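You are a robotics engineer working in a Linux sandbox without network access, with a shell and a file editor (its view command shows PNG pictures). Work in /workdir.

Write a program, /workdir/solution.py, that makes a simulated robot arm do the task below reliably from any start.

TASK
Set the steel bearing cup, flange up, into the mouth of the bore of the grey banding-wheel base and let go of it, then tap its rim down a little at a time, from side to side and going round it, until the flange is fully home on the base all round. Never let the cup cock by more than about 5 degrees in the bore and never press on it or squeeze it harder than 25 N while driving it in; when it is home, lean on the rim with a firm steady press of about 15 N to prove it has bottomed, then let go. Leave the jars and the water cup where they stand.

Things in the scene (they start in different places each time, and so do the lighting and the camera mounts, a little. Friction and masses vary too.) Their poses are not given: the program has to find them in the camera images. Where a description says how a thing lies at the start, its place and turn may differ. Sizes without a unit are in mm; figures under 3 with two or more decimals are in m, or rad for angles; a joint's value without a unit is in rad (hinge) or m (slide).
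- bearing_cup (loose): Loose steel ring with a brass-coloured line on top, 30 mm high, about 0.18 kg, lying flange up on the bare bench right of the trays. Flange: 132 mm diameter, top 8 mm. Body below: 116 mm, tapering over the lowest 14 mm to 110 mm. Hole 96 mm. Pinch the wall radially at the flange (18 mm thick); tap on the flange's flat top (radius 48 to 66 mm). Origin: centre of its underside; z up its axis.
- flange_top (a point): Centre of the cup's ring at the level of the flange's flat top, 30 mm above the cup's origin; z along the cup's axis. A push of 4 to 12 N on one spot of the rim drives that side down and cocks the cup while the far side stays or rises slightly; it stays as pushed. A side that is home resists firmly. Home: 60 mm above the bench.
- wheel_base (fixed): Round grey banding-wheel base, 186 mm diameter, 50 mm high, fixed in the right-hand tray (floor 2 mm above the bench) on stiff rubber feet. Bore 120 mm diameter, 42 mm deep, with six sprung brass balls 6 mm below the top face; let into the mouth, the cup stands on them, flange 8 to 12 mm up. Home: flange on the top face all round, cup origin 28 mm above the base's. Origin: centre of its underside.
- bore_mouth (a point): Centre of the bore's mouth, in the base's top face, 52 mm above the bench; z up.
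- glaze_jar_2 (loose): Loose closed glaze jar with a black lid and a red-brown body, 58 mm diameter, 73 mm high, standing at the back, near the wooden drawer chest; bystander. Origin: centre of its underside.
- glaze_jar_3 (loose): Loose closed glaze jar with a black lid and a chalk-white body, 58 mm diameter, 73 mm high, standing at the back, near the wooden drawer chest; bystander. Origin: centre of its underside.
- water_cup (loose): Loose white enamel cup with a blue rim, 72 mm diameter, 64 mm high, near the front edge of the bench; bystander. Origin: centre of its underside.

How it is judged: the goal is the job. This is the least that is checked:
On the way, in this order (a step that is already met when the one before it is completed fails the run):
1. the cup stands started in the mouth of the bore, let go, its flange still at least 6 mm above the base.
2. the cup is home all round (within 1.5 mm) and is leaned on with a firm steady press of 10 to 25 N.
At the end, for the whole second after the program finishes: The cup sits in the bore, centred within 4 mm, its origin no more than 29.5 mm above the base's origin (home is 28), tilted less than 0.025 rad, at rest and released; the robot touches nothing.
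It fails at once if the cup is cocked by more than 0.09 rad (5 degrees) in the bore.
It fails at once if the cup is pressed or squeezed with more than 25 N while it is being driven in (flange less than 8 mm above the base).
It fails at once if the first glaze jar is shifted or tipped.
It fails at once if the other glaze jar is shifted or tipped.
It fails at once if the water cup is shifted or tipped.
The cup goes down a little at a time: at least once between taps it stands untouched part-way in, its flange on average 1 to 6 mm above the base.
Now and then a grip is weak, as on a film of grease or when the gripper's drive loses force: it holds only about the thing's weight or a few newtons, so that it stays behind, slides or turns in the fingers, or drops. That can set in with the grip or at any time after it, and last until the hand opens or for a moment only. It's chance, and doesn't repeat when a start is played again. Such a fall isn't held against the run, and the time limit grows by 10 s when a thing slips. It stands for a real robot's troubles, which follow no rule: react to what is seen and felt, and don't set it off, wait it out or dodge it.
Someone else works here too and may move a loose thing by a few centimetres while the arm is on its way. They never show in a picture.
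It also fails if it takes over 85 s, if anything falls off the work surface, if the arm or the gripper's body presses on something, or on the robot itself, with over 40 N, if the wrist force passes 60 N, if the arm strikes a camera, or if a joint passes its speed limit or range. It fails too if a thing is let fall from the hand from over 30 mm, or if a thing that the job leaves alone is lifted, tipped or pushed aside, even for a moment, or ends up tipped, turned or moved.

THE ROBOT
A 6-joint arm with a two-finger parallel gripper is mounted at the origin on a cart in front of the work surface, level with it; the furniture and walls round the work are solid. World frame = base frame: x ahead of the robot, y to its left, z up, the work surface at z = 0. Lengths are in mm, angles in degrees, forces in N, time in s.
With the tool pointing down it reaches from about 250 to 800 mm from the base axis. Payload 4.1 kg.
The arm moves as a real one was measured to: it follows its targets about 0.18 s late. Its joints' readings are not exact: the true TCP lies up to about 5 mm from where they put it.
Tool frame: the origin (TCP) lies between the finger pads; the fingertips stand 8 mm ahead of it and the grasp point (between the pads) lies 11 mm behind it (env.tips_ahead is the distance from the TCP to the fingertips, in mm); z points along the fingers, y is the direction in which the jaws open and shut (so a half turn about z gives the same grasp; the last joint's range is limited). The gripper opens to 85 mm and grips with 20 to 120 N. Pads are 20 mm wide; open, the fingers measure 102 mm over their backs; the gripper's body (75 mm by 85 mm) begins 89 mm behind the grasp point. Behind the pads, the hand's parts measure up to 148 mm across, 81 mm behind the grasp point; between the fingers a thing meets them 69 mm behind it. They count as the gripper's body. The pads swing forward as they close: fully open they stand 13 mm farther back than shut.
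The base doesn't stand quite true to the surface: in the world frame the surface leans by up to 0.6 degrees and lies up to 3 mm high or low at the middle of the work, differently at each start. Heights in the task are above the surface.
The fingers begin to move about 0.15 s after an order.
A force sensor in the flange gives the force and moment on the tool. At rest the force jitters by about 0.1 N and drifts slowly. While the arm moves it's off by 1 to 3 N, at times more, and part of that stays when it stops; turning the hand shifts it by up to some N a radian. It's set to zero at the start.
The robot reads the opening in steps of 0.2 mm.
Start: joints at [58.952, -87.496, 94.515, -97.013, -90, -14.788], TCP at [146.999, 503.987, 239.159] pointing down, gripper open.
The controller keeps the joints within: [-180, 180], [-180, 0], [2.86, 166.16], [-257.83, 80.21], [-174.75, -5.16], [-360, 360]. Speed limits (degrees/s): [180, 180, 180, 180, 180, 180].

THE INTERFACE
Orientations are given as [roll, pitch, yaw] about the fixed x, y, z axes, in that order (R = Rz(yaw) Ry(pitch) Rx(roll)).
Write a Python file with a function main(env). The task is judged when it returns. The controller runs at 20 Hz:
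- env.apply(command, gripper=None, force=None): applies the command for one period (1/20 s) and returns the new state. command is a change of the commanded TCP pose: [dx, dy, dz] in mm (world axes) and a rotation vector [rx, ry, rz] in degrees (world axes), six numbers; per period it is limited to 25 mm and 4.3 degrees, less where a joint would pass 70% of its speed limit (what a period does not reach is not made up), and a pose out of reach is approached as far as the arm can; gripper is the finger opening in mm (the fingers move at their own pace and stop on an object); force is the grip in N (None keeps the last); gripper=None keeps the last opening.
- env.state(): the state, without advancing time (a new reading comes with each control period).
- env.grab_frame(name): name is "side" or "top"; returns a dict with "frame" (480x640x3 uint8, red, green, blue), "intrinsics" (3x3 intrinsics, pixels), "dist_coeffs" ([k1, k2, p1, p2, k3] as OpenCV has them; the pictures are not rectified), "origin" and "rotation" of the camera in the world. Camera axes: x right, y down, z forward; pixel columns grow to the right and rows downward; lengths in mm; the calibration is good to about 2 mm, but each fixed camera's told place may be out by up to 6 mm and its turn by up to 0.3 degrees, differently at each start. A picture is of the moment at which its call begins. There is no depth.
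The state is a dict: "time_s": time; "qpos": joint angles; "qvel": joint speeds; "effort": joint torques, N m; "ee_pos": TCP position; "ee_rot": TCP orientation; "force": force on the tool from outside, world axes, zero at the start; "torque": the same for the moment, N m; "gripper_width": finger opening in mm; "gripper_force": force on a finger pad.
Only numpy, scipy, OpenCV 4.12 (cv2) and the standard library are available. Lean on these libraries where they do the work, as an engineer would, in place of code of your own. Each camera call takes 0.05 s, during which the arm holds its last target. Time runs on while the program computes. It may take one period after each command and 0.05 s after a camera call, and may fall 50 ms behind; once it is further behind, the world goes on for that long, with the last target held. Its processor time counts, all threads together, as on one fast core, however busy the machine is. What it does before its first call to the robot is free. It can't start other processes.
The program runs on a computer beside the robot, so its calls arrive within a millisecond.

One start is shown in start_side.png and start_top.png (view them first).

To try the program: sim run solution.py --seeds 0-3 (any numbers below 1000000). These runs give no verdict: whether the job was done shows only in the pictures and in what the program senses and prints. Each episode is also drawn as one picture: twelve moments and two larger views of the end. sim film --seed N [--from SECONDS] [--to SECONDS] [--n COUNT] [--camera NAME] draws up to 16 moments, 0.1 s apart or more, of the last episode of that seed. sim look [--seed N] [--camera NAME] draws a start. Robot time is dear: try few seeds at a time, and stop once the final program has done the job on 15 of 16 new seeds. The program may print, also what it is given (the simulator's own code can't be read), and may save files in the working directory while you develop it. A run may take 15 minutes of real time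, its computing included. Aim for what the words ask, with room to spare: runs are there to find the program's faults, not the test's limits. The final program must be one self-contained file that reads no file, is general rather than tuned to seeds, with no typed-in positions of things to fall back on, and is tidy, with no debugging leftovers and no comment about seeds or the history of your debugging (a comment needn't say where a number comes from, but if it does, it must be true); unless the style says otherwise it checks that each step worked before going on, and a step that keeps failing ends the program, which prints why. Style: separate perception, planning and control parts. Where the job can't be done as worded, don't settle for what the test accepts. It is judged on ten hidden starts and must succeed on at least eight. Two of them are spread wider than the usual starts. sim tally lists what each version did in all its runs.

View /workdir/start_side.png

View /workdir/start_top.png

```bash
cd /workdir; ls -la; sim --help; nproc; python3 -c "import cv2,scipy,numpy;print(cv2.__version__,scipy.__version__,numpy.__version__)"
```

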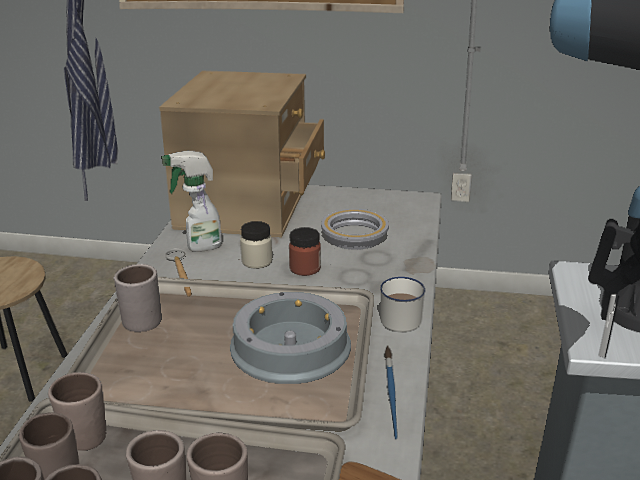

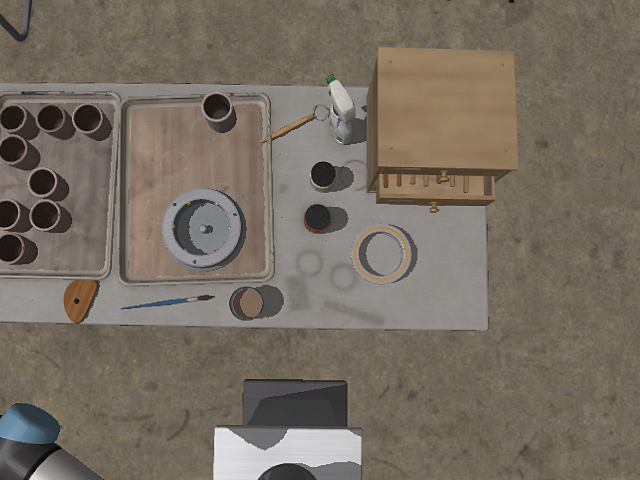

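```text
total 792
drwxr-xr-x  3 agent agent   4096 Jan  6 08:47 .
drwxr-xr-x 23 root  root    4096 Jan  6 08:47 ..
drwxr-xr-x  2 agent agent   4096 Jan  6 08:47 pics
-rw-r--r--  1 agent agent 366195 Jan  1  1970 start_side.png
-rw-r--r--  1 agent agent 428127 Jan  1  1970 start_top.png
usage: sim [-h] {run,look,film,tally} ...

positional arguments:
  {run,look,film,tally}

options:
  -h, --help            show this help message and exit
4
4.12.0 1.16.1 2.3.5
```

```bash
cd /workdir; sim run --help; sim look --help; sim film --help; ls pics
mkdir -p data; cat > grab.py <<'E'
import numpy as np, pickle, time, os
def main(env):
    s=env.state(); print(s, env.tips_ahead, [a for a in dir(env) if not a.startswith('_')])
    d={n:env.grab_frame(n) for n in ('top','side')}
    for n in d: print({k:v for k,v in d[n].items() if k!='frame'})
    k=len(os.listdir('/workdir/data'))
    pickle.dump(d,open('/workdir/data/s%d_%d.pkl'%(k,int(d['top']['frame'].sum()%1000)),'wb'))
E
sim run grab.py --seeds 0-1; ls data
```

```text
usage: sim run [-h] [--seeds SEEDS] [--film] program

positional arguments:
  program

options:
  -h, --help     show this help message and exit
  --seeds SEEDS
  --film
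usage: sim look [-h] [--seed SEED] [--camera CAMERA]

options:
  -h, --help       show this help message and exit
  --seed SEED
  --camera CAMERA
usage: sim film [-h] [--seed SEED] [--from START] [--to STOP] [--n N]
                [--camera CAMERA]

options:
  -h, --help       show this help message and exit
  --seed SEED
  --from START
  --to STOP
  --n N
  --camera CAMERA
seed 0: ran (1.4 s)
  peaks (forces smoothed over 0.04 s; joint_speed as a share of its limit): {'wrist_N': 0.02, 'joint_speed': 0.0}
  printed:
    {'time_s': 0.0, 'qpos': array([ 58.95185672, -87.49615571,  94.51534707, -97.01321387,
           -90.00021046, -14.78849906]), 'qvel': array([ 0.04877553, -0.00493182, -0.01422899, -0.06199577,  0.02569622,
           -0.029463  ]), 'effort': array([ 2.59026627e-02, -2.50961076e+01, -2.29049907e+01, -2.53428159e+00,
           -1.16775856e-02,  1.56834002e-02]), 'ee_pos': array([146.99606898, 503.9871264 , 239.15471578]), 'ee_rot': array([-1.79998678e+02,  5.83319877e-03,  7.37403559e+01]), 'force': array([0., 0., 0.]), 'torque': array([-5.78733315e-05, -8.14296264e-04,  4.92576279e-04]), 'gripper_force': 0.0, 'gripper_width': 85.49799999999999} 8.0 ['Unreachable', 'apply', 'grab_frame', 'state', 'tips_ahead']
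    {'intrinsics': array([[623.89925376,   0.        , 316.29207566],
           [  0.        , 623.89925376, 234.34028902],
           [  0.        ,   0.        ,   1.        ]]), 'dist_coeffs': array([-0.08592008,  0.        ,  0.        ,  0.        ,  0.        ]), 'origin': array([ 405.68533772,  -30.42820149, 1367.60912254]), 'rotation': array([-172.12467898,    0.20120145,  -89.84893329])}
    {'intrinsics': array([[754.32461879,   0.        , 318.63420006],
           [  0.        , 754.32461879, 230.6905212 ],
           [  0.        ,   0.        ,   1.        ]]), 'dist_coeffs': array([-0.20942042,  0.        ,  0.        ,  0.        ,  0.        ]), 'origin': array([ 352.15714896, 1108.25660241,  679.98717004]), 'rotation': array([-117.52463837,    0.74795544, -169.93146355])}
seed 1: ran (1.4 s)
  peaks (forces smoothed over 0.04 s; joint_speed as a share of its limit): {'wrist_N': 0.03, 'joint_speed': 0.0}
  printed:
    {'time_s': 0.0, 'qpos': array([ 58.95185672, -87.49615571,  94.51534707, -97.01321387,
           -90.00021046, -14.78781151]), 'qvel': array([-0.02284574, -0.00310469, -0.02319106, -0.01821528,  0.07023465,
            0.02779752]), 'effort': array([ -0.21314517, -24.76201719, -22.92610124,  -2.54442528,
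             0.02517776,   0.03645202]), 'ee_pos': array([146.99606898, 503.9871264 , 239.15471578]), 'ee_rot': array([-1.79998678e+02,  5.83321464e-03,  7.37396683e+01]), 'force': array([0., 0., 0.]), 'torque': array([0.00943816, 0.00629174, 0.0035564 ]), 'gripper_force': 0.0, 'gripper_width': 85.49799999999999} 8.0 ['Unreachable', 'apply', 'grab_frame', 'state', 'tips_ahead']
    {'intrinsics': array([[623.89925376,   0.        , 316.29207566],
           [  0.        , 623.89925376, 234.34028902],
           [  0.        ,   0.        ,   1.        ]]), 'dist_coeffs': array([-0.08592008,  0.        ,  0.        ,  0.        ,  0.        ]), 'origin': array([ 416.49356459,  -32.76170057, 1361.56964189]), 'rotation': array([-173.99290216,   -0.29746001,  -91.09780514])}
    {'intrinsics': array([[754.32461879,   0.        , 318.63420006],
           [  0.        , 754.32461879, 230.6905212 ],
           [  0.        ,   0.        ,   1.        ]]), 'dist_coeffs': array([-0.20942042,  0.        ,  0.        ,  0.        ,  0.        ]), 'origin': array([ 375.37709597, 1117.39605878,  694.98076747]), 'rotation': array([-1.18311361e+02, -7.91679237e-02, -1.70883508e+02])}
2 run
s0_238.pkl
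s1_762.pkl
```

```bash
cd /workdir; sed -i "s/print(s, env.*/pass/; /for n in d: print/d" grab.py; sim run grab.py --seeds 2-15 | grep -c ran; ls data pics
cat > mont.py <<'E'
import pickle,glob,cv2,numpy as np
fs=sorted(glob.glob('data/s*.pkl'),key=lambda f:int(f.split('/s')[1].split('_')[0]))
D=[pickle.load(open(f,'rb')) for f in fs]
im=[d['top']['frame'][40:360,80:560] for d in D]
cv2.imwrite('m.png',np.vstack([np.hstack(im[i:i+4]) for i in range(0,16,4)])[...,::-1])
d=D[0]
a=cv2.resize(d['top']['frame'][170:310,150:430],None,fx=5,fy=5,interpolation=cv2.INTER_CUBIC)
b=cv2.resize(d['side']['frame'][200:390,180:460],None,fx=5,fy=5,interpolation=cv2.INTER_CUBIC)
cv2.imwrite('z.png',np.vstack([a,b])[...,::-1])
E
python3 mont.py
```

View /workdir/m.png

View /workdir/z.png

```text
14
data:
s0_238.pkl
s10_464.pkl
s11_31.pkl
s12_291.pkl
s13_157.pkl
s14_656.pkl
s15_563.pkl
s1_762.pkl
s2_322.pkl
s3_156.pkl
s4_806.pkl
s5_722.pkl
s6_951.pkl
s7_184.pkl
s8_583.pkl
s9_246.pkl

pics:
```

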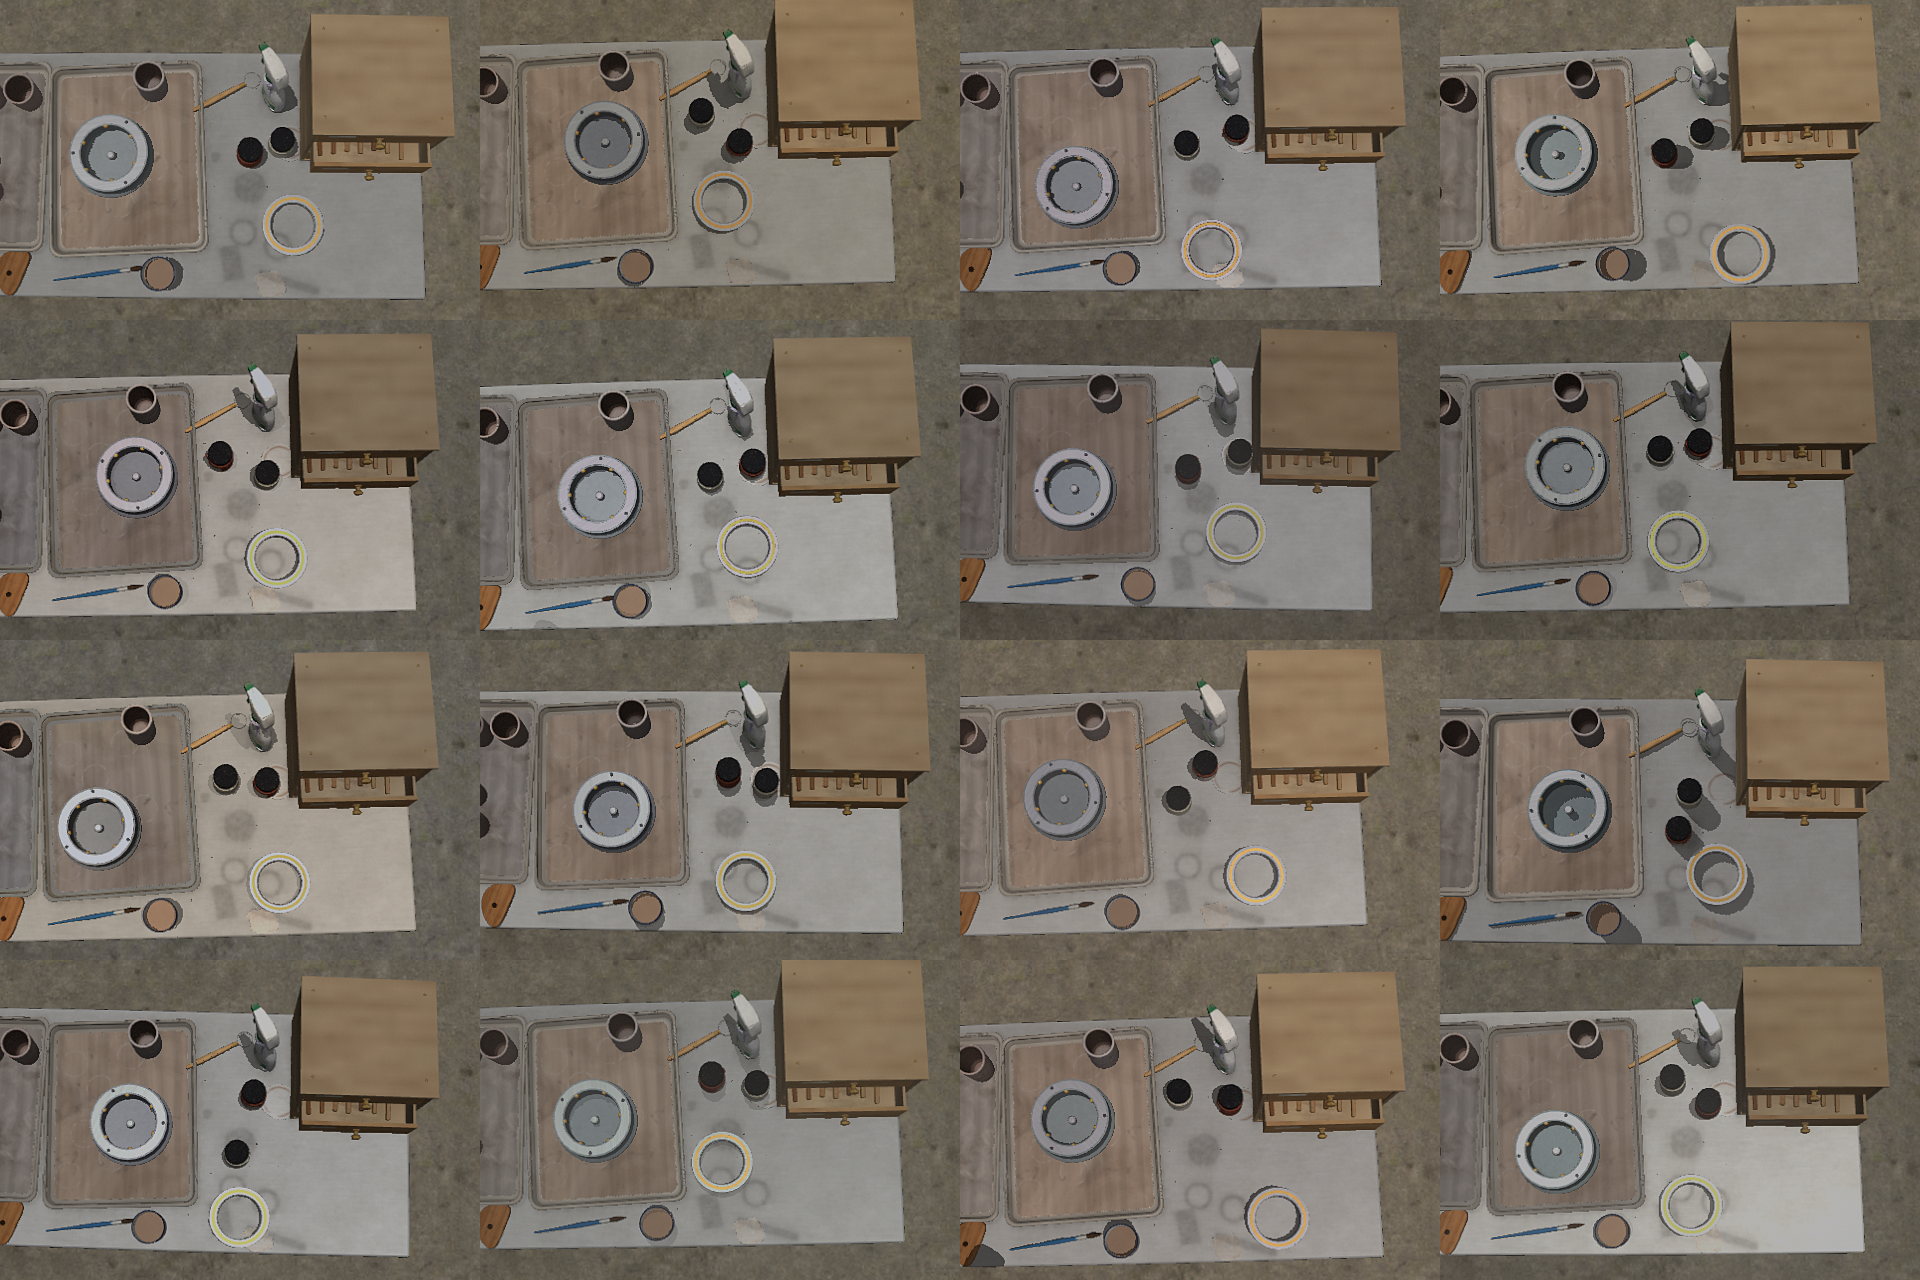

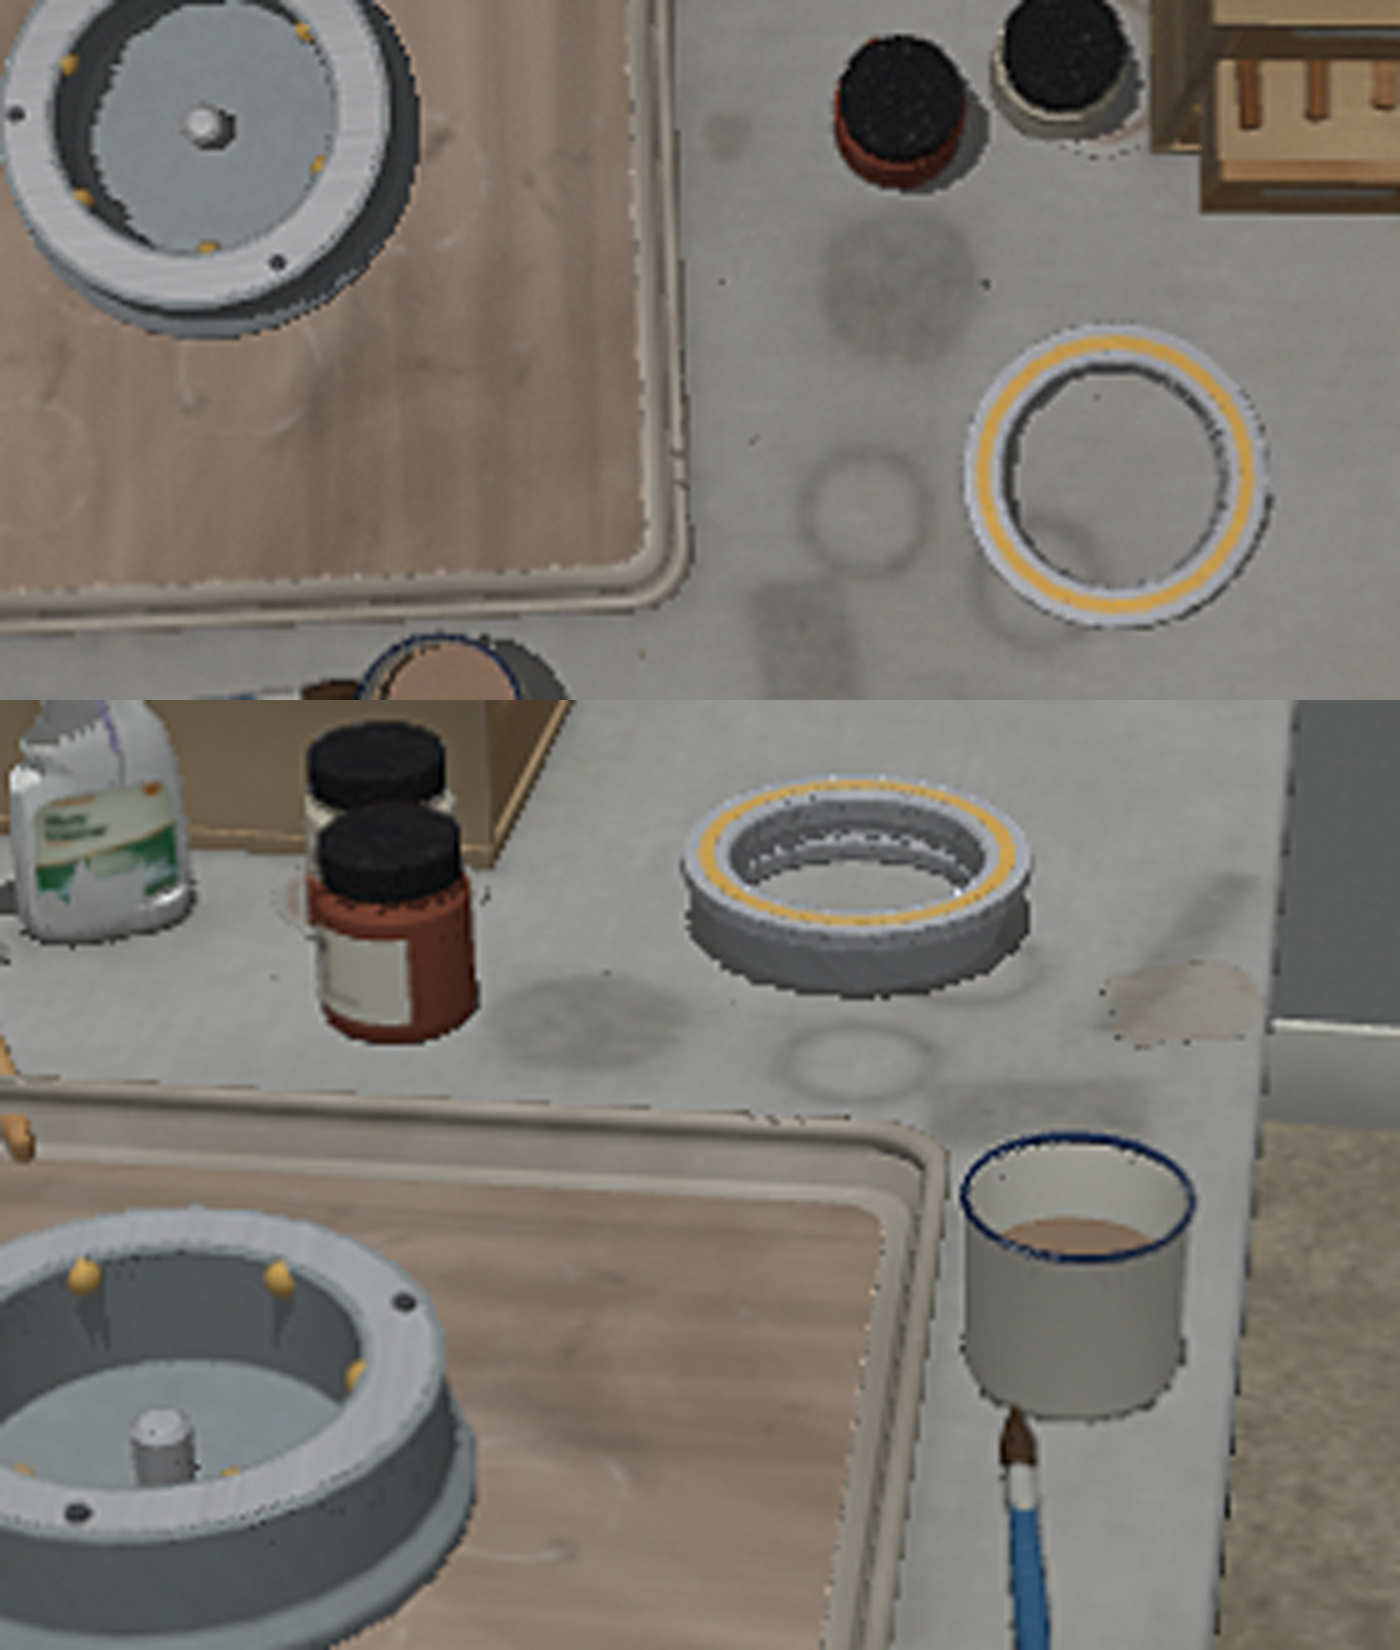

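```bash
cd /workdir; cat > mont2.py <<'E'
import pickle,glob,cv2,numpy as np
from scipy.spatial.transform import Rotation as Ro
fs=sorted(glob.glob('data/s*.pkl'),key=lambda f:int(f.split('/s')[1].split('_')[0]))
D=[pickle.load(open(f,'rb')) for f in fs]
def rect(f,x0,x1,y0,y1,z,s):
    R=Ro.from_euler('xyz',f['rotation'],degrees=True).as_matrix()
    X,Y=np.meshgrid(np.arange(x1,x0,-s),np.arange(y1,y0,-s),indexing='ij')
    P=(np.stack([X,Y,0*X+z],-1)-f['origin'])@R
    u=P[...,:2]/P[...,2:];u=u*(1+f['dist_coeffs'][0]*(u**2).sum(-1,keepdims=True));K=f['intrinsics']
    u=(u*K[0,0]+K[:2,2]).astype('f4')
    return cv2.remap(f['frame'],u,None,cv2.INTER_CUBIC)
if __name__=='__main__':
  rows=[np.hstack([rect(D[i][c],430,770,20,340,52,.7) for i in ii for c in('top','side')]) for ii in ((0,1),(3,10),(11,13))]
  cv2.imwrite('m.png',np.vstack(rows)[...,::-1])
  cv2.imwrite('z.png',np.vstack([np.hstack([D[i]['side']['frame'] for i in ii]) for ii in ((1,2,3),(11,13,14))])[...,::-1])
E
python3 mont2.py
```

View /workdir/m.png

View /workdir/z.png

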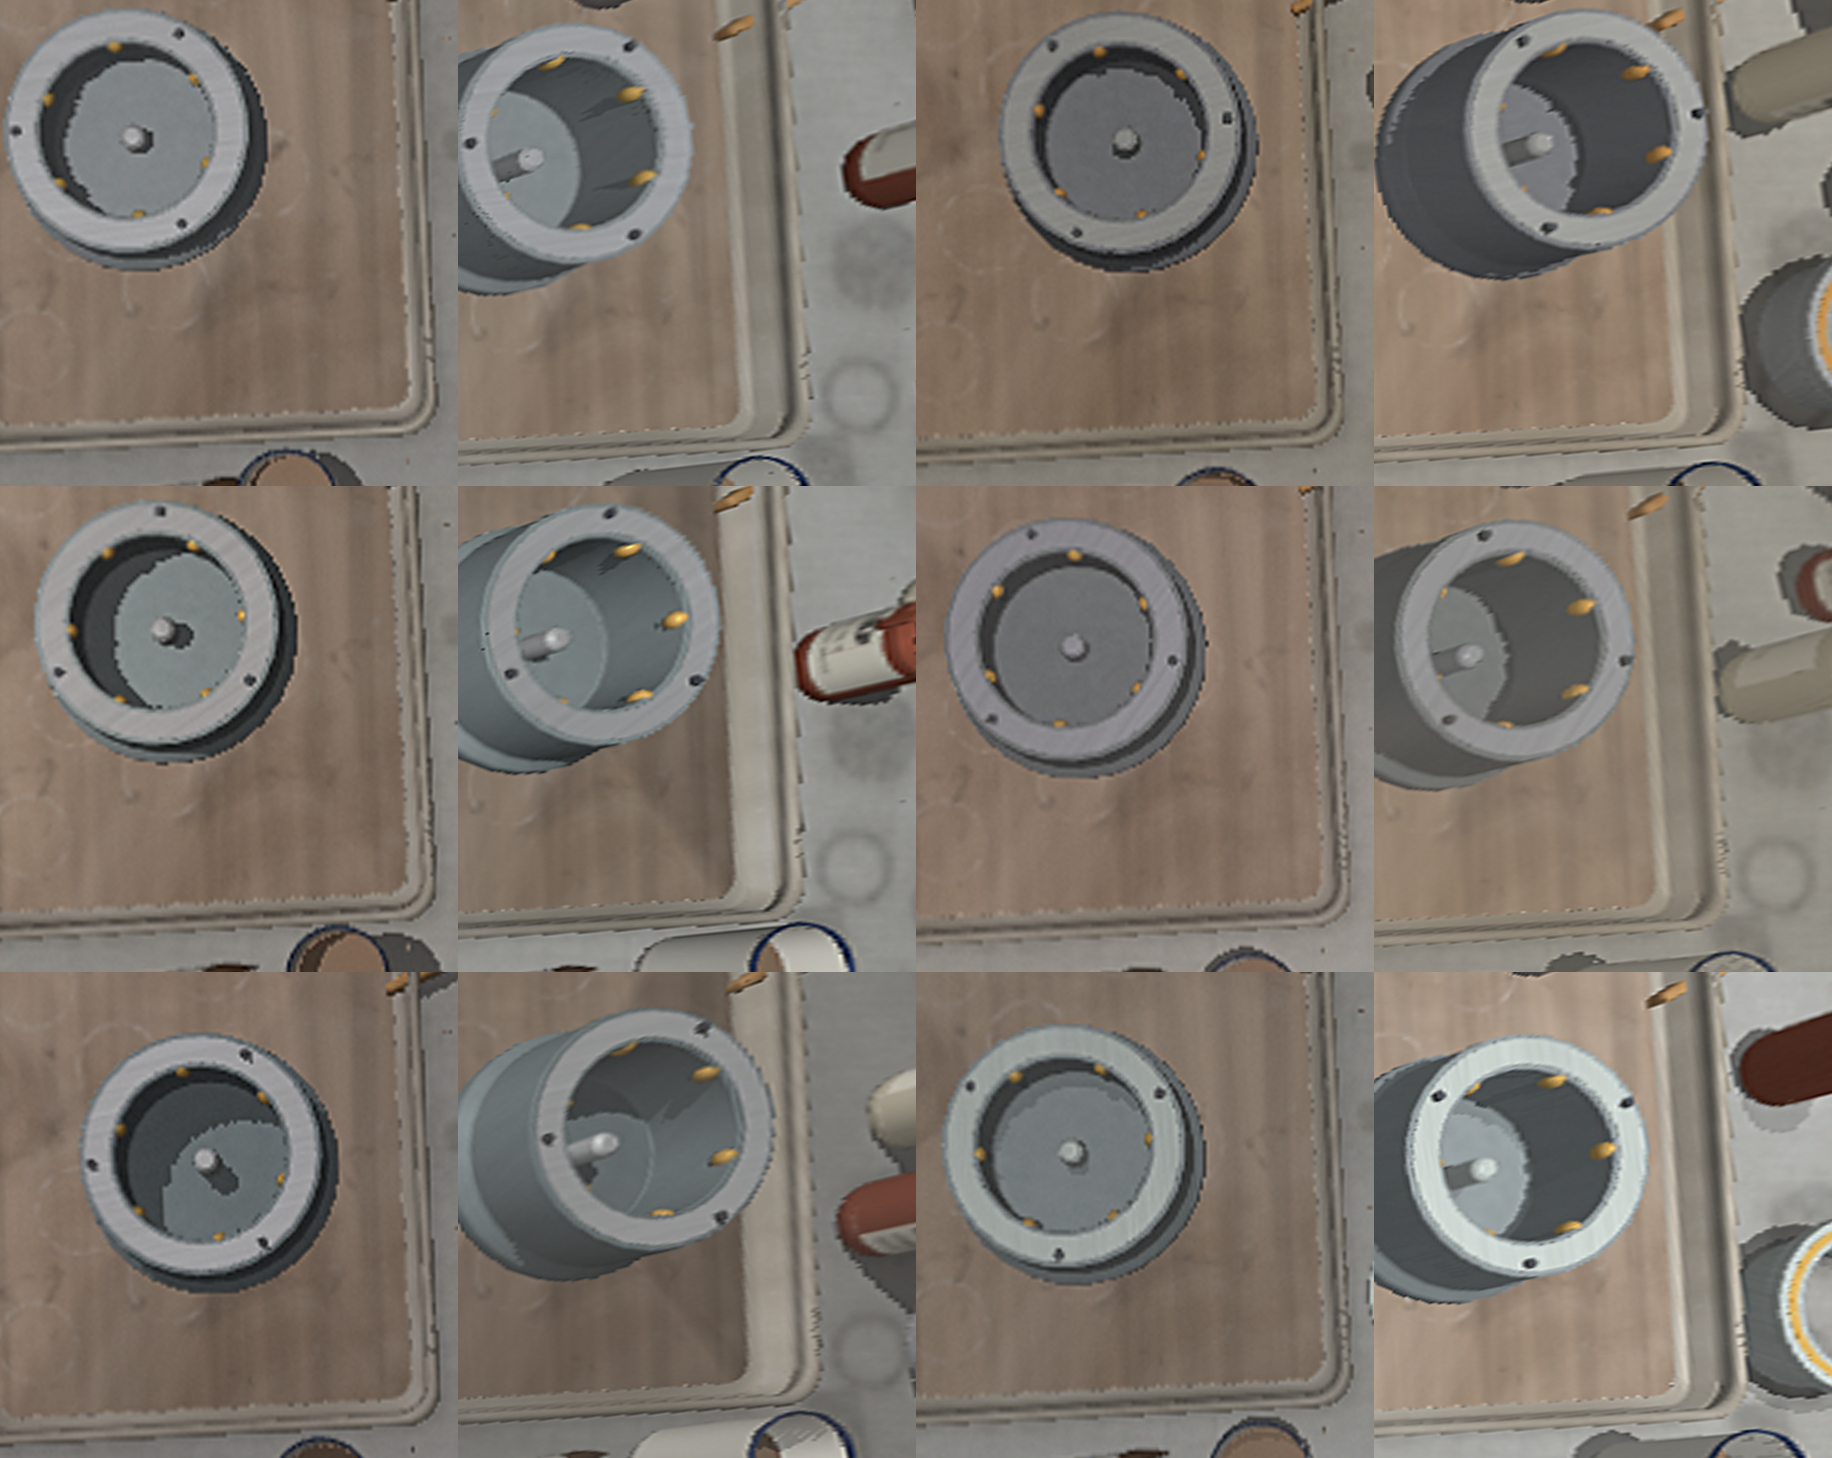

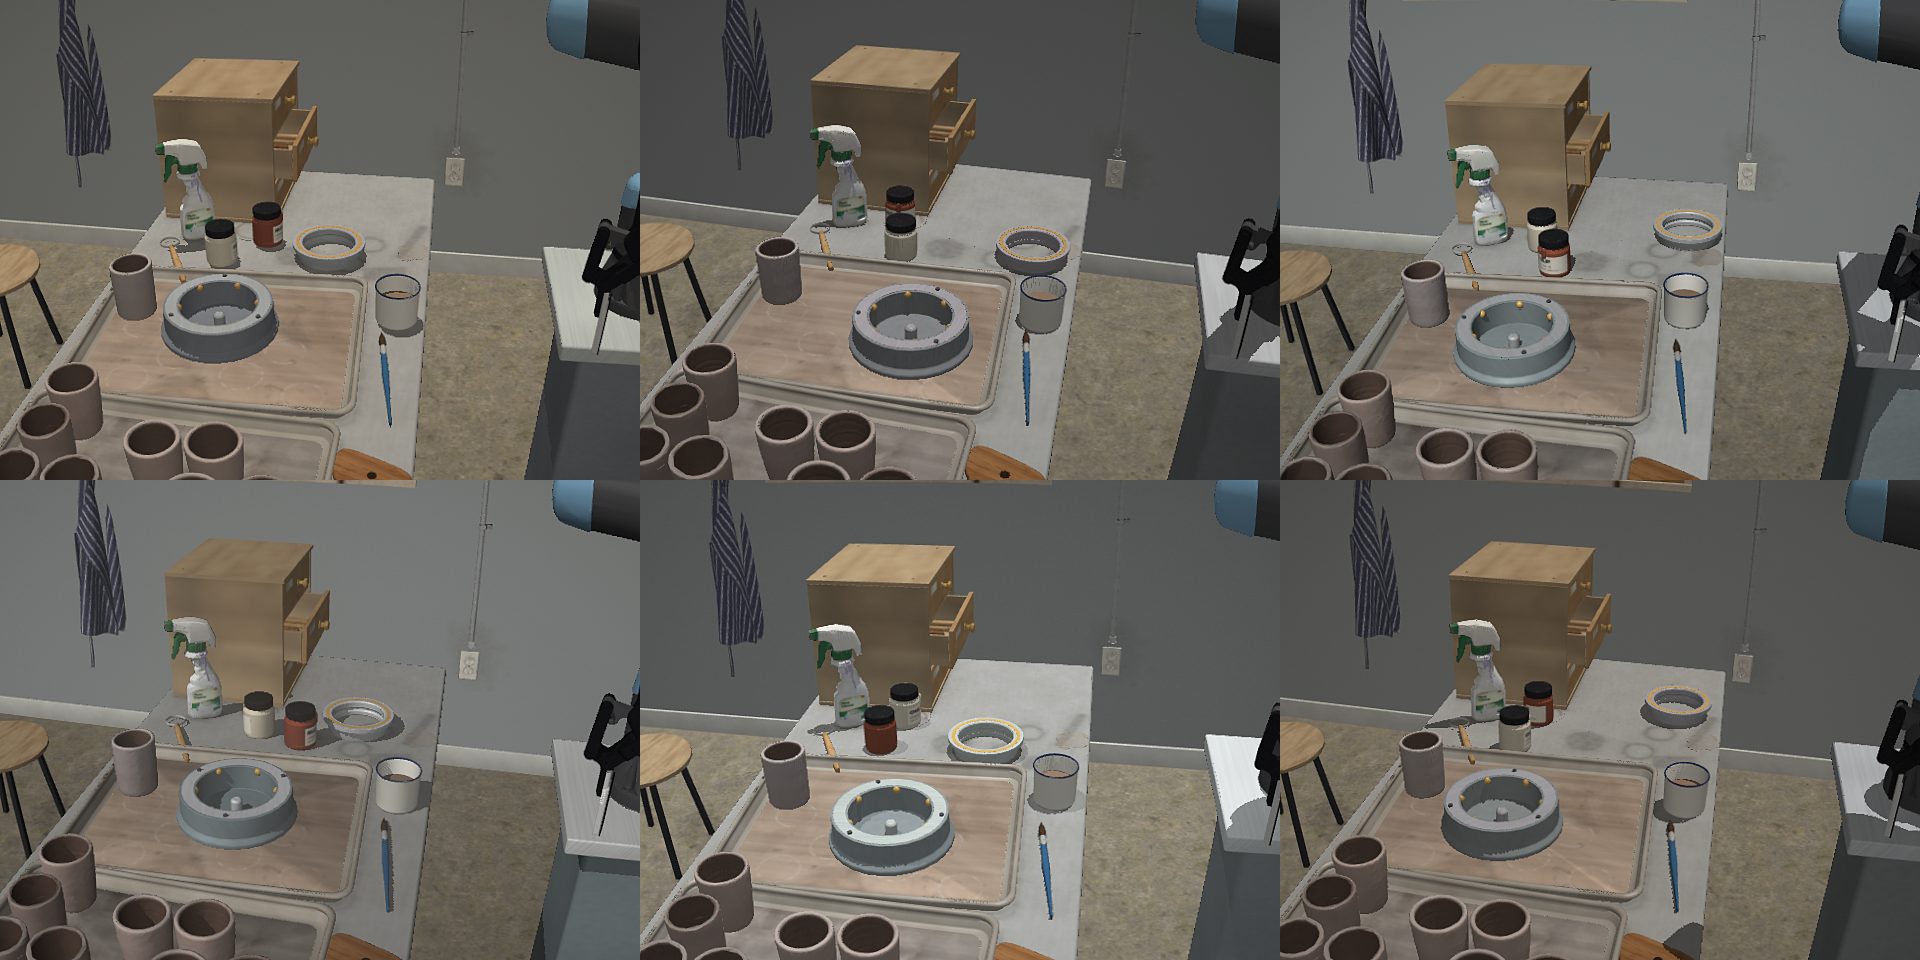

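```bash
cd /workdir; cat > p1.py <<'E'
import cv2
import numpy as np
from scipy.ndimage import gaussian_filter1d
from scipy.optimize import least_squares
from scipy.spatial.transform import Rotation

# Sizes in mm, forces in N, times in s.
CUP_HEIGHT = 30.0
FLANGE_THICKNESS = 8.0
FLANGE_RADIUS = 66.0
RIM_RADIUS = 57.0            # middle of the flange's top, where the brass line runs
BASE_TOP = 52.0
BASE_RADIUS = 93.0
FACE_RADII = (61.0, 84.0)    # edges of the base's top face as the cameras see them
JAR_HEIGHT, JAR_RADIUS = 73.0, 29.0
MUG_HEIGHT, MUG_RADIUS = 64.0, 36.0
REACH = (250.0, 850.0, -550.0, 550.0)   # x and y limits of the area that is searched
UP = np.array([0.0, 0.0, 1.0])


class Failure(Exception):
    """A step that cannot be completed."""


def heading(angle):
    return np.array([np.cos(angle), np.sin(angle)])


def xyz(xy, z):
    return np.array([xy[0], xy[1], z])


# ---------------------------------------------------------------- perception

class View:
    """One picture and the camera that took it; `shift` corrects the camera's told place."""

    def __init__(self, shot, shift=0.0):
        self.rgb = shot["frame"].astype(np.float32)
        self.matrix = np.asarray(shot["intrinsics"], float)
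        self.distortion = np.asarray(shot["dist_coeffs"], float)
        self.origin = np.asarray(shot["origin"], float) + shift
        self.rotation = Rotation.from_euler("xyz", shot["rotation"], degrees=True).as_matrix()
        self.brass = (self.rgb[..., 0] + self.rgb[..., 1]) / 2 - self.rgb[..., 2]

    def project(self, points):
        local = (points - self.origin) @ self.rotation
        flat = local[..., :2] / local[..., 2:]
        r2 = (flat ** 2).sum(-1, keepdims=True)
        k1, k2, _, _, k3 = self.distortion
        flat = flat * (1 + r2 * (k1 + r2 * (k2 + r2 * k3)))
        return flat * np.diag(self.matrix)[:2] + self.matrix[:2, 2]

    def sample(self, image, points):
        return cv2.remap(image, self.project(points).astype(np.float32), None, cv2.INTER_LINEAR,
                         borderMode=cv2.BORDER_REPLICATE)


def plane_grid(area, z, step):
    x, y = np.meshgrid(np.arange(area[0], area[1], step), np.arange(area[2], area[3], step),
                       indexing="ij")
    return np.stack([x, y, np.full_like(x, z)], -1)


def area_round(centre, half):
    return centre[0] - half, centre[0] + half, centre[1] - half, centre[1] + half


def circle_kernel(radius, step):
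    """A thin circle of unit sum, and the outward direction at each of its cells."""
    n = int(radius / step) + 3
    offset = np.mgrid[-n:n + 1, -n:n + 1] * step
    distance = np.maximum(np.hypot(*offset), 1e-6)
    weight = np.exp(-0.5 * ((distance - radius) / step) ** 2)
    return weight / weight.sum(), offset / distance


def edge_votes(image, radius, step):
    """Score in -1..1 for a circle round each cell across which the image brightens outward."""
    weight, outward = circle_kernel(radius, step)
    slope = [cv2.Sobel(image, cv2.CV_32F, dx, dy, scale=1 / 8) for dx, dy in ((0, 1), (1, 0))]
    size = np.hypot(*slope) + 3.0
    return sum(cv2.filter2D(s / size, -1, weight * o) for s, o in zip(slope, outward))


def best_cell(score, grid):
    index = np.unravel_index(np.argmax(score), score.shape)
    return grid[index], score[index]


def spokes(centre, normal, radii, count=90):
    """Points on `count` spokes of a tilted disc, indexed [spoke, radius]."""
    u = np.cross([0.0, 1.0, 0.0], normal)
    u /= np.linalg.norm(u)
    angle = np.linspace(0, 2 * np.pi, count, endpoint=False)[:, None]
    outward = np.cos(angle) * u + np.sin(angle) * np.cross(normal, u)
    return centre + outward[:, None] * radii[None, :, None]


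def spoke_peaks(profiles, points, floor):
    """The point at which each spoke's profile peaks, for the spokes with a clear peak."""
    index = profiles.argmax(1)
    rows = np.arange(len(index))
    clear = (profiles[rows, index] > floor) & (index > 0) & (index < profiles.shape[1] - 1)
    return points[rows, index][clear]


def find_base(view, area):
    """Centre of the bore's mouth, from the two edges of the base's top face."""
    blue = np.ascontiguousarray(view.rgb[..., 2])
    grid = plane_grid(area, BASE_TOP, 2.5)
    image = view.sample(blue, grid)
    centre, score = best_cell(edge_votes(image, FACE_RADII[0], 2.5)
                              - edge_votes(image, FACE_RADII[1], 2.5), grid)
    if DEBUG: print('base score', round(score, 2), end=' ')
    if score < 0.3:
        raise Failure("the wheel base is not to be seen")
    for _ in range(2):
        edges = []
        for radius, sign in zip(FACE_RADII, (1, -1)):
            points = spokes(centre, UP, radius + np.arange(-10, 10, 0.25))
            slope = sign * gaussian_filter1d(view.sample(blue, points), 4, order=1)
            edges.append(spoke_peaks(slope[:, 20:-20], points[:, 20:-20], 0.6)[:, :2])
        fit = least_squares(
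            lambda p: np.concatenate([np.linalg.norm(e - p[:2], axis=1) - r
                                      for e, r in zip(edges, p[2:])]),
            [*centre[:2], *FACE_RADII], loss="soft_l1", f_scale=0.7)
        centre = xyz(fit.x, BASE_TOP)
    if DEBUG: print(fit.x.round(1), [len(e) for e in edges], fit.fun.std().round(2))
    return centre


class Ring:
    """Pose of the flange's top; `seen` is the share of the brass line found in each view."""

    def __init__(self, centre, normal, seen=()):
        self.centre, self.normal, self.seen = centre, normal, seen

    @property
    def tilt(self):
        return np.arccos(self.normal[2])

    def rim_point(self, direction):
        along = xyz(direction, -(direction @ self.normal[:2]) / self.normal[2])
        return self.centre + RIM_RADIUS * along / np.linalg.norm(along)


def spot_ring(view, area, z):
    """Rough centre of the brass line, taken to lie level at height z, and its score."""
    grid = plane_grid(area, z, 2.5)
    ridge = cv2.morphologyEx(view.sample(view.brass, grid), cv2.MORPH_TOPHAT, np.ones((7, 7)))
    ridge = np.clip((ridge - 12) / 20, 0, 1)
    return best_cell(cv2.filter2D(ridge, -1, circle_kernel(RIM_RADIUS, 2.5)[0]), grid)


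def brass_points(view, ring, window):
    points = spokes(ring.centre, ring.normal, RIM_RADIUS + np.arange(-window - 7, window + 7, 0.25))
    profile = gaussian_filter1d(view.sample(view.brass, points), 6)
    ridge = profile[:, 28:-28] - (profile[:, :-56] + profile[:, 56:]) / 2
    return spoke_peaks(ridge, points[:, 28:-28], 14.0)


def fit_ring(views, guess, height_sd, tilt_sd, windows=(8, 4, 3)):
    """Refine a ring's pose on the brass line; height and tilt are tied loosely to the guess's."""
    def pose(p):
        normal = xyz(p[3:], 1.0)
        return Ring(p[:3], normal / np.linalg.norm(normal))

    def misses(p, view, points):
        ring, rays = pose(p), points - view.origin
        reach = ((ring.centre - view.origin) @ ring.normal) / (rays @ ring.normal)
        hits = view.origin + rays * reach[:, None]
        return np.linalg.norm(hits - ring.centre, axis=1) - RIM_RADIUS

    p = prior = np.r_[guess.centre, guess.normal[:2] / guess.normal[2]]
    spread = np.array([100.0, 100.0, height_sd, tilt_sd, tilt_sd])
    for window in windows:
        found = [(view, brass_points(view, pose(p), window)) for view in views]
        p = least_squares(lambda q: np.concatenate([misses(q, *f) for f in found]
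                                                   + [(q - prior) / spread]),
                          p, loss="soft_l1", f_scale=0.7, x_scale=[1, 1, 1, 0.02, 0.02],
                          ftol=1e-4).x
    ring = pose(p)
    ring.seen = [np.sum(np.abs(misses(p, *f)) < 1.5) / 90 for f in found]
    return ring


def find_bystanders(view):
    """(centre, radius) of the two jars, by their black lids, and of the cup, by its blue rim."""
    grid = plane_grid(REACH, JAR_HEIGHT, 2.5)
    colour = view.sample(view.rgb, grid)
    value = colour.max(-1)
    disc = cv2.getStructuringElement(cv2.MORPH_ELLIPSE, (17, 17)).astype(np.float32)
    disc /= disc.sum()
    dark = cv2.filter2D(value, -1, disc)
    score = edge_votes(value, 26.0, 2.5) - dark / 100 - cv2.filter2D(value - colour.min(-1), -1, disc) / 30
    found = []
    for _ in range(3):
        centre, s = best_cell(score, grid)
        if DEBUG: print('jar', centre[:2], round(s, 2), end=' ')
        score[np.linalg.norm(grid - centre, axis=-1) < 50] = -9
        found.append((centre[:2], JAR_RADIUS))
    grid = plane_grid(REACH, MUG_HEIGHT, 2.5)
    colour = view.sample(view.rgb, grid)
    blue = np.clip((colour[..., 2] - colour[..., 0]) / (colour[..., 2] + 20) * 4, 0, 1)
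    score = cv2.filter2D(blue, -1, circle_kernel(MUG_RADIUS - 1, 2.5)[0]) - cv2.filter2D(blue, -1, circle_kernel(MUG_RADIUS - 10, 2.5)[0])
    for _ in range(2):
        centre, s = best_cell(score, grid)
        if DEBUG: print('mug', centre[:2], round(s, 2), end=' ')
        score[np.linalg.norm(grid - centre, axis=-1) < 50] = -9
    return found
DEBUG=True
E
cat > t1.py <<'E'
from p1 import *
from mont2 import D
import time
cv2.setNumThreads(1)
np.set_printoptions(suppress=True,precision=2)
for d in D:
    t=time.time()
    T,S=View(d['top']),View(d['side'])
    b=find_base(T,REACH); b2=find_base(S,area_round(b,125))
    c,s=spot_ring(T,REACH,30); c2,s2=spot_ring(S,area_round(c,110),30)
    r=fit_ring([T],Ring(c,UP),.01,.001); r2=fit_ring([S],Ring(c2,UP),.01,.001); r3=fit_ring([T],Ring(c,UP),100,.001)
    print(' cup',round(s,2),round(s2,2),r.centre,r.seen,r2.seen,'z free',r3.centre[2].round(1),'dbase',(b2-b)[:2],'dcup',(r2.centre-r.centre)[:2])
    find_bystanders(T);print(time.time()-t)
E
python3 t1.py | sed 's/np.float64//g'
```

```text
base score 1.37 [678.7 251.1  62.   84.6] [90, 90] 0.8
base score 1.45 [669.9 260.1  60.3  83.8] [90, 89] 0.75
 cup 0.84 0.86 [ 526.01 -146.38   30.  ] [(1.0)] [(1.0)] z free 27.6 dbase [-8.83  8.94] dcup [-6.35 14.37]
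jar [ 702.5 -122.5] 0.34 jar [682.5 -52.5] 0.33 jar [820.  452.5] -0.15 mug [420.  137.5] 0.27 mug [455.  247.5] 0.17 0.15386509895324707
base score 1.35 [676.3 197.2  61.5  83.6] [90, 90] 0.84
base score 1.47 [679.9 192.8  60.8  83.8] [88, 90] 1.17
 cup 0.83 0.88 [543.69 -57.64  30.  ] [(1.0)] [(1.0)] z free 20.9 dbase [ 3.55 -4.39] dcup [ 2.68 -9.69]
jar [665.  -92.5] 0.42 jar [732.5 -12.5] 0.4 jar [807.5 537.5] -0.2 mug [407.5 130. ] 0.22 mug [445. 265.] 0.16 0.12804269790649414
base score 1.32 [592.3 226.6  61.8  83.8] [88, 90] 1.29
base score 1.4 [593.7 230.8  61.8  85.4] [89, 89] 1.45
 cup 0.85 0.87 [450.06 -68.1   30.  ] [(1.0)] [(1.0)] z free 23.2 dbase [1.45 4.17] dcup [-0.44  2.03]
jar [677.5 -17.5] 0.4 jar [ 710. -125.] 0.3 jar [810.  527.5] -0.11 mug [412.5 125. ] 0.29 mug [382.5 232.5] 0.17 0.12627673149108887
base score 1.4 [674.6 230.5  61.7  85. ] [90, 89] 0.81
base score 1.37 [673.4 240.8  60.2  84.1] [90, 90] 1.04
 cup 0.85 0.81 [ 441.43 -170.71   30.  ] [(1.0)] [(0.9888888888888889)] z free 24.1 dbase [-1.17 10.34] dcup [ 2.21 21.68]
jar [707.5 -97.5] 0.37 jar [665. -15.] 0.35 jar [820. 455.] -0.03 mug [427.5 102.5] 0.24 mug [385. 255.] 0.17 0.12161040306091309
base score 1.41 [671.1 181.2  61.6  83.5] [89, 90] 0.8
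base score 1.58 [672.8 183.5  60.7  83.9] [90, 87] 1.05
 cup 0.83 0.88 [ 484.13 -126.48   30.  ] [(1.0)] [(1.0)] z free 17.9 dbase [1.61 2.29] dcup [1.48 4.12]
jar [ 665.  -107.5] 0.39 jar [710.   -7.5] 0.29 jar [812.5 530. ] -0.09 mug [415.  112.5] 0.22 mug [382.5 240. ] 0.16 0.12078976631164551
base score 1.39 [644.9 205.5  61.2  84.5] [90, 90] 1.09
base score 1.45 [649.5 210.3  60.4  84.2] [90, 89] 0.96
 cup 0.85 0.87 [ 524.41 -110.35   30.  ] [(1.0)] [(1.0)] z free 21.4 dbase [4.63 4.78] dcup [7.47 1.56]
jar [675. -35.] 0.39 jar [ 700.  -127.5] 0.31 jar [807.5 450. ] -0.01 mug [415.  137.5] 0.28 mug [447.5 245. ] 0.17 0.12794780731201172
base score 1.38 [621.2 226.5  61.8  84.9] [90, 90] 0.76
base score 1.49 [621.8 228.   61.3  85.1] [89, 89] 0.96
 cup 0.85 0.89 [ 532.3  -134.35   30.  ] [(1.0)] [(1.0)] z free 27.7 dbase [0.64 1.45] dcup [-1.47 -0.44]
jar [667.5 -25. ] 0.15 jar [ 705.  -137.5] 0.12 jar [812.5 450. ] 0.07 mug [412.5  72.5] 0.22 mug [450.  242.5] 0.17 0.12569904327392578
base score 1.3 [673.8 175.2  61.6  85.2] [90, 90] 1.06
base score 1.45 [675.  173.2  61.1  85. ] [89, 89] 1.25
 cup 0.84 0.88 [510.96 -63.37  30.  ] [(1.0)] [(1.0)] z free 26.0 dbase [ 1.23 -2.04] dcup [ 0.04 -0.1 ]
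jar [702.5 -27.5] 0.41 jar [ 717.5 -110. ] 0.34 jar [817.5 455. ] -0.02 mug [412.5 115. ] 0.3 mug [450.  252.5] 0.17 0.13136649131774902
base score 1.48 [606.9 254.1  62.   83.1] [90, 90] 1.1
base score 1.53 [607.1 246.7  62.   83.8] [77, 89] 1.58
 cup 0.85 0.88 [ 476.79 -138.14   30.  ] [(1.0)] [(1.0)] z free 26.6 dbase [ 0.19 -7.39] dcup [ -0.83 -15.98]
jar [705.  -27.5] 0.38 jar [ 695.  -117.5] 0.32 jar [812.5 530. ] -0.12 mug [412.5 117.5] 0.19 mug [447.5 255. ] 0.16 0.12483930587768555
base score 1.44 [634.1 208.2  61.6  83.9] [90, 90] 0.81
base score 1.47 [625.5 229.7  59.8  82.7] [90, 89] 1.1
 cup 0.87 0.85 [482.38 -85.37  30.  ] [(1.0)] [(0.9444444444444444)] z free 24.6 dbase [-8.62 21.52] dcup [-4.16 20.66]
jar [ 695.  -127.5] 0.37 jar [717.5 -45. ] 0.32 jar [820.  532.5] -0.03 mug [420.  127.5] 0.31 mug [390.  242.5] 0.17 0.12523150444030762
base score 1.35 [662.3 234.4  61.7  83.7] [90, 89] 0.92
base score 1.44 [662.  242.6  60.7  83.3] [90, 89] 1.18
 cup 0.85 0.88 [ 481.2  -185.97   30.  ] [(1.0)] [(1.0)] z free 22.8 dbase [-0.32  8.2 ] dcup [0.9  8.23]
jar [725. -80.] 0.27 jar [650. -20.] 0.2 jar [812.5 535. ] -0.4 mug [450.  252.5] 0.16 mug [382.5 252.5] 0.16 0.12399959564208984
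base score 1.46 [642.1 199.2  61.9  82.9] [90, 90] 0.91
base score 1.26 [660.5 202.8  63.3  82.2] [89, 88] 1.4
 cup 0.82 0.87 [ 506.43 -121.26   30.  ] [(1.0)] [(1.0)] z free 20.3 dbase [18.41  3.54] dcup [18.4   1.45]
jar [677.5 -60. ] 0.42 jar [595.  -37.5] 0.41 jar [802.5 447.5] -0.02 mug [407.5 115. ] 0.24 mug [375. 235.] 0.17 0.11886382102966309
base score 1.43 [642.9 195.   61.8  84.1] [90, 90] 0.9
base score 1.59 [644.8 194.9  61.5  85.4] [87, 89] 1.14
 cup 0.86 0.91 [442.45 -52.03  30.  ] [(1.0)] [(1.0)] z free 23.7 dbase [ 1.84 -0.02] dcup [ 2.75 -4.99]
jar [580.  -42.5] 0.43 jar [712.5 -77.5] 0.34 jar [815. 455.] -0.04 mug [415. 140.] 0.27 mug [450.  252.5] 0.17 0.11872649192810059
base score 1.35 [648.3 236.   62.   84. ] [90, 90] 1.05
base score 1.58 [641.4 233.6  61.   84.2] [90, 89] 1.0
 cup 0.86 0.88 [549.65 -41.03  30.  ] [(1.0)] [(1.0)] z free 27.7 dbase [-6.81 -2.42] dcup [-6.76 -5.21]
jar [ 712.5 -117.5] 0.21 jar [732.5 -22.5] 0.16 jar [817.5 455. ] -0.26 mug [420.   97.5] 0.21 mug [450.  277.5] 0.16 0.11805891990661621
base score 1.37 [675.2 238.8  61.2  84.1] [90, 90] 0.9
base score 1.45 [681.4 238.2  60.8  84.6] [87, 89] 1.03
 cup 0.86 0.91 [ 451.18 -202.03   30.  ] [(1.0)] [(1.0)] z free 26.3 dbase [ 6.17 -0.68] dcup [ 7.39 -2.95]
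jar [722.5   2.5] 0.36 jar [ 707.5 -105. ] 0.31 jar [807.5 540. ] -0.41 mug [410.  127.5] 0.24 mug [442.5 272.5] 0.17 0.11926007270812988
base score 1.44 [586.5 230.2  62.   83.8] [90, 90] 0.93
base score 1.56 [583.7 236.   60.5  83.2] [89, 88] 1.1
 cup 0.86 0.85 [467.32 -60.19  30.  ] [(1.0)] [(1.0)] z free 22.7 dbase [-2.85  5.84] dcup [-3.48  8.1 ]
jar [737.5 -22.5] 0.1 jar [685.  -97.5] 0.03 jar [812.5 455. ] -0.2 mug [447.5 250. ] 0.16 mug [412.5 102.5] 0.16 0.11689925193786621
```

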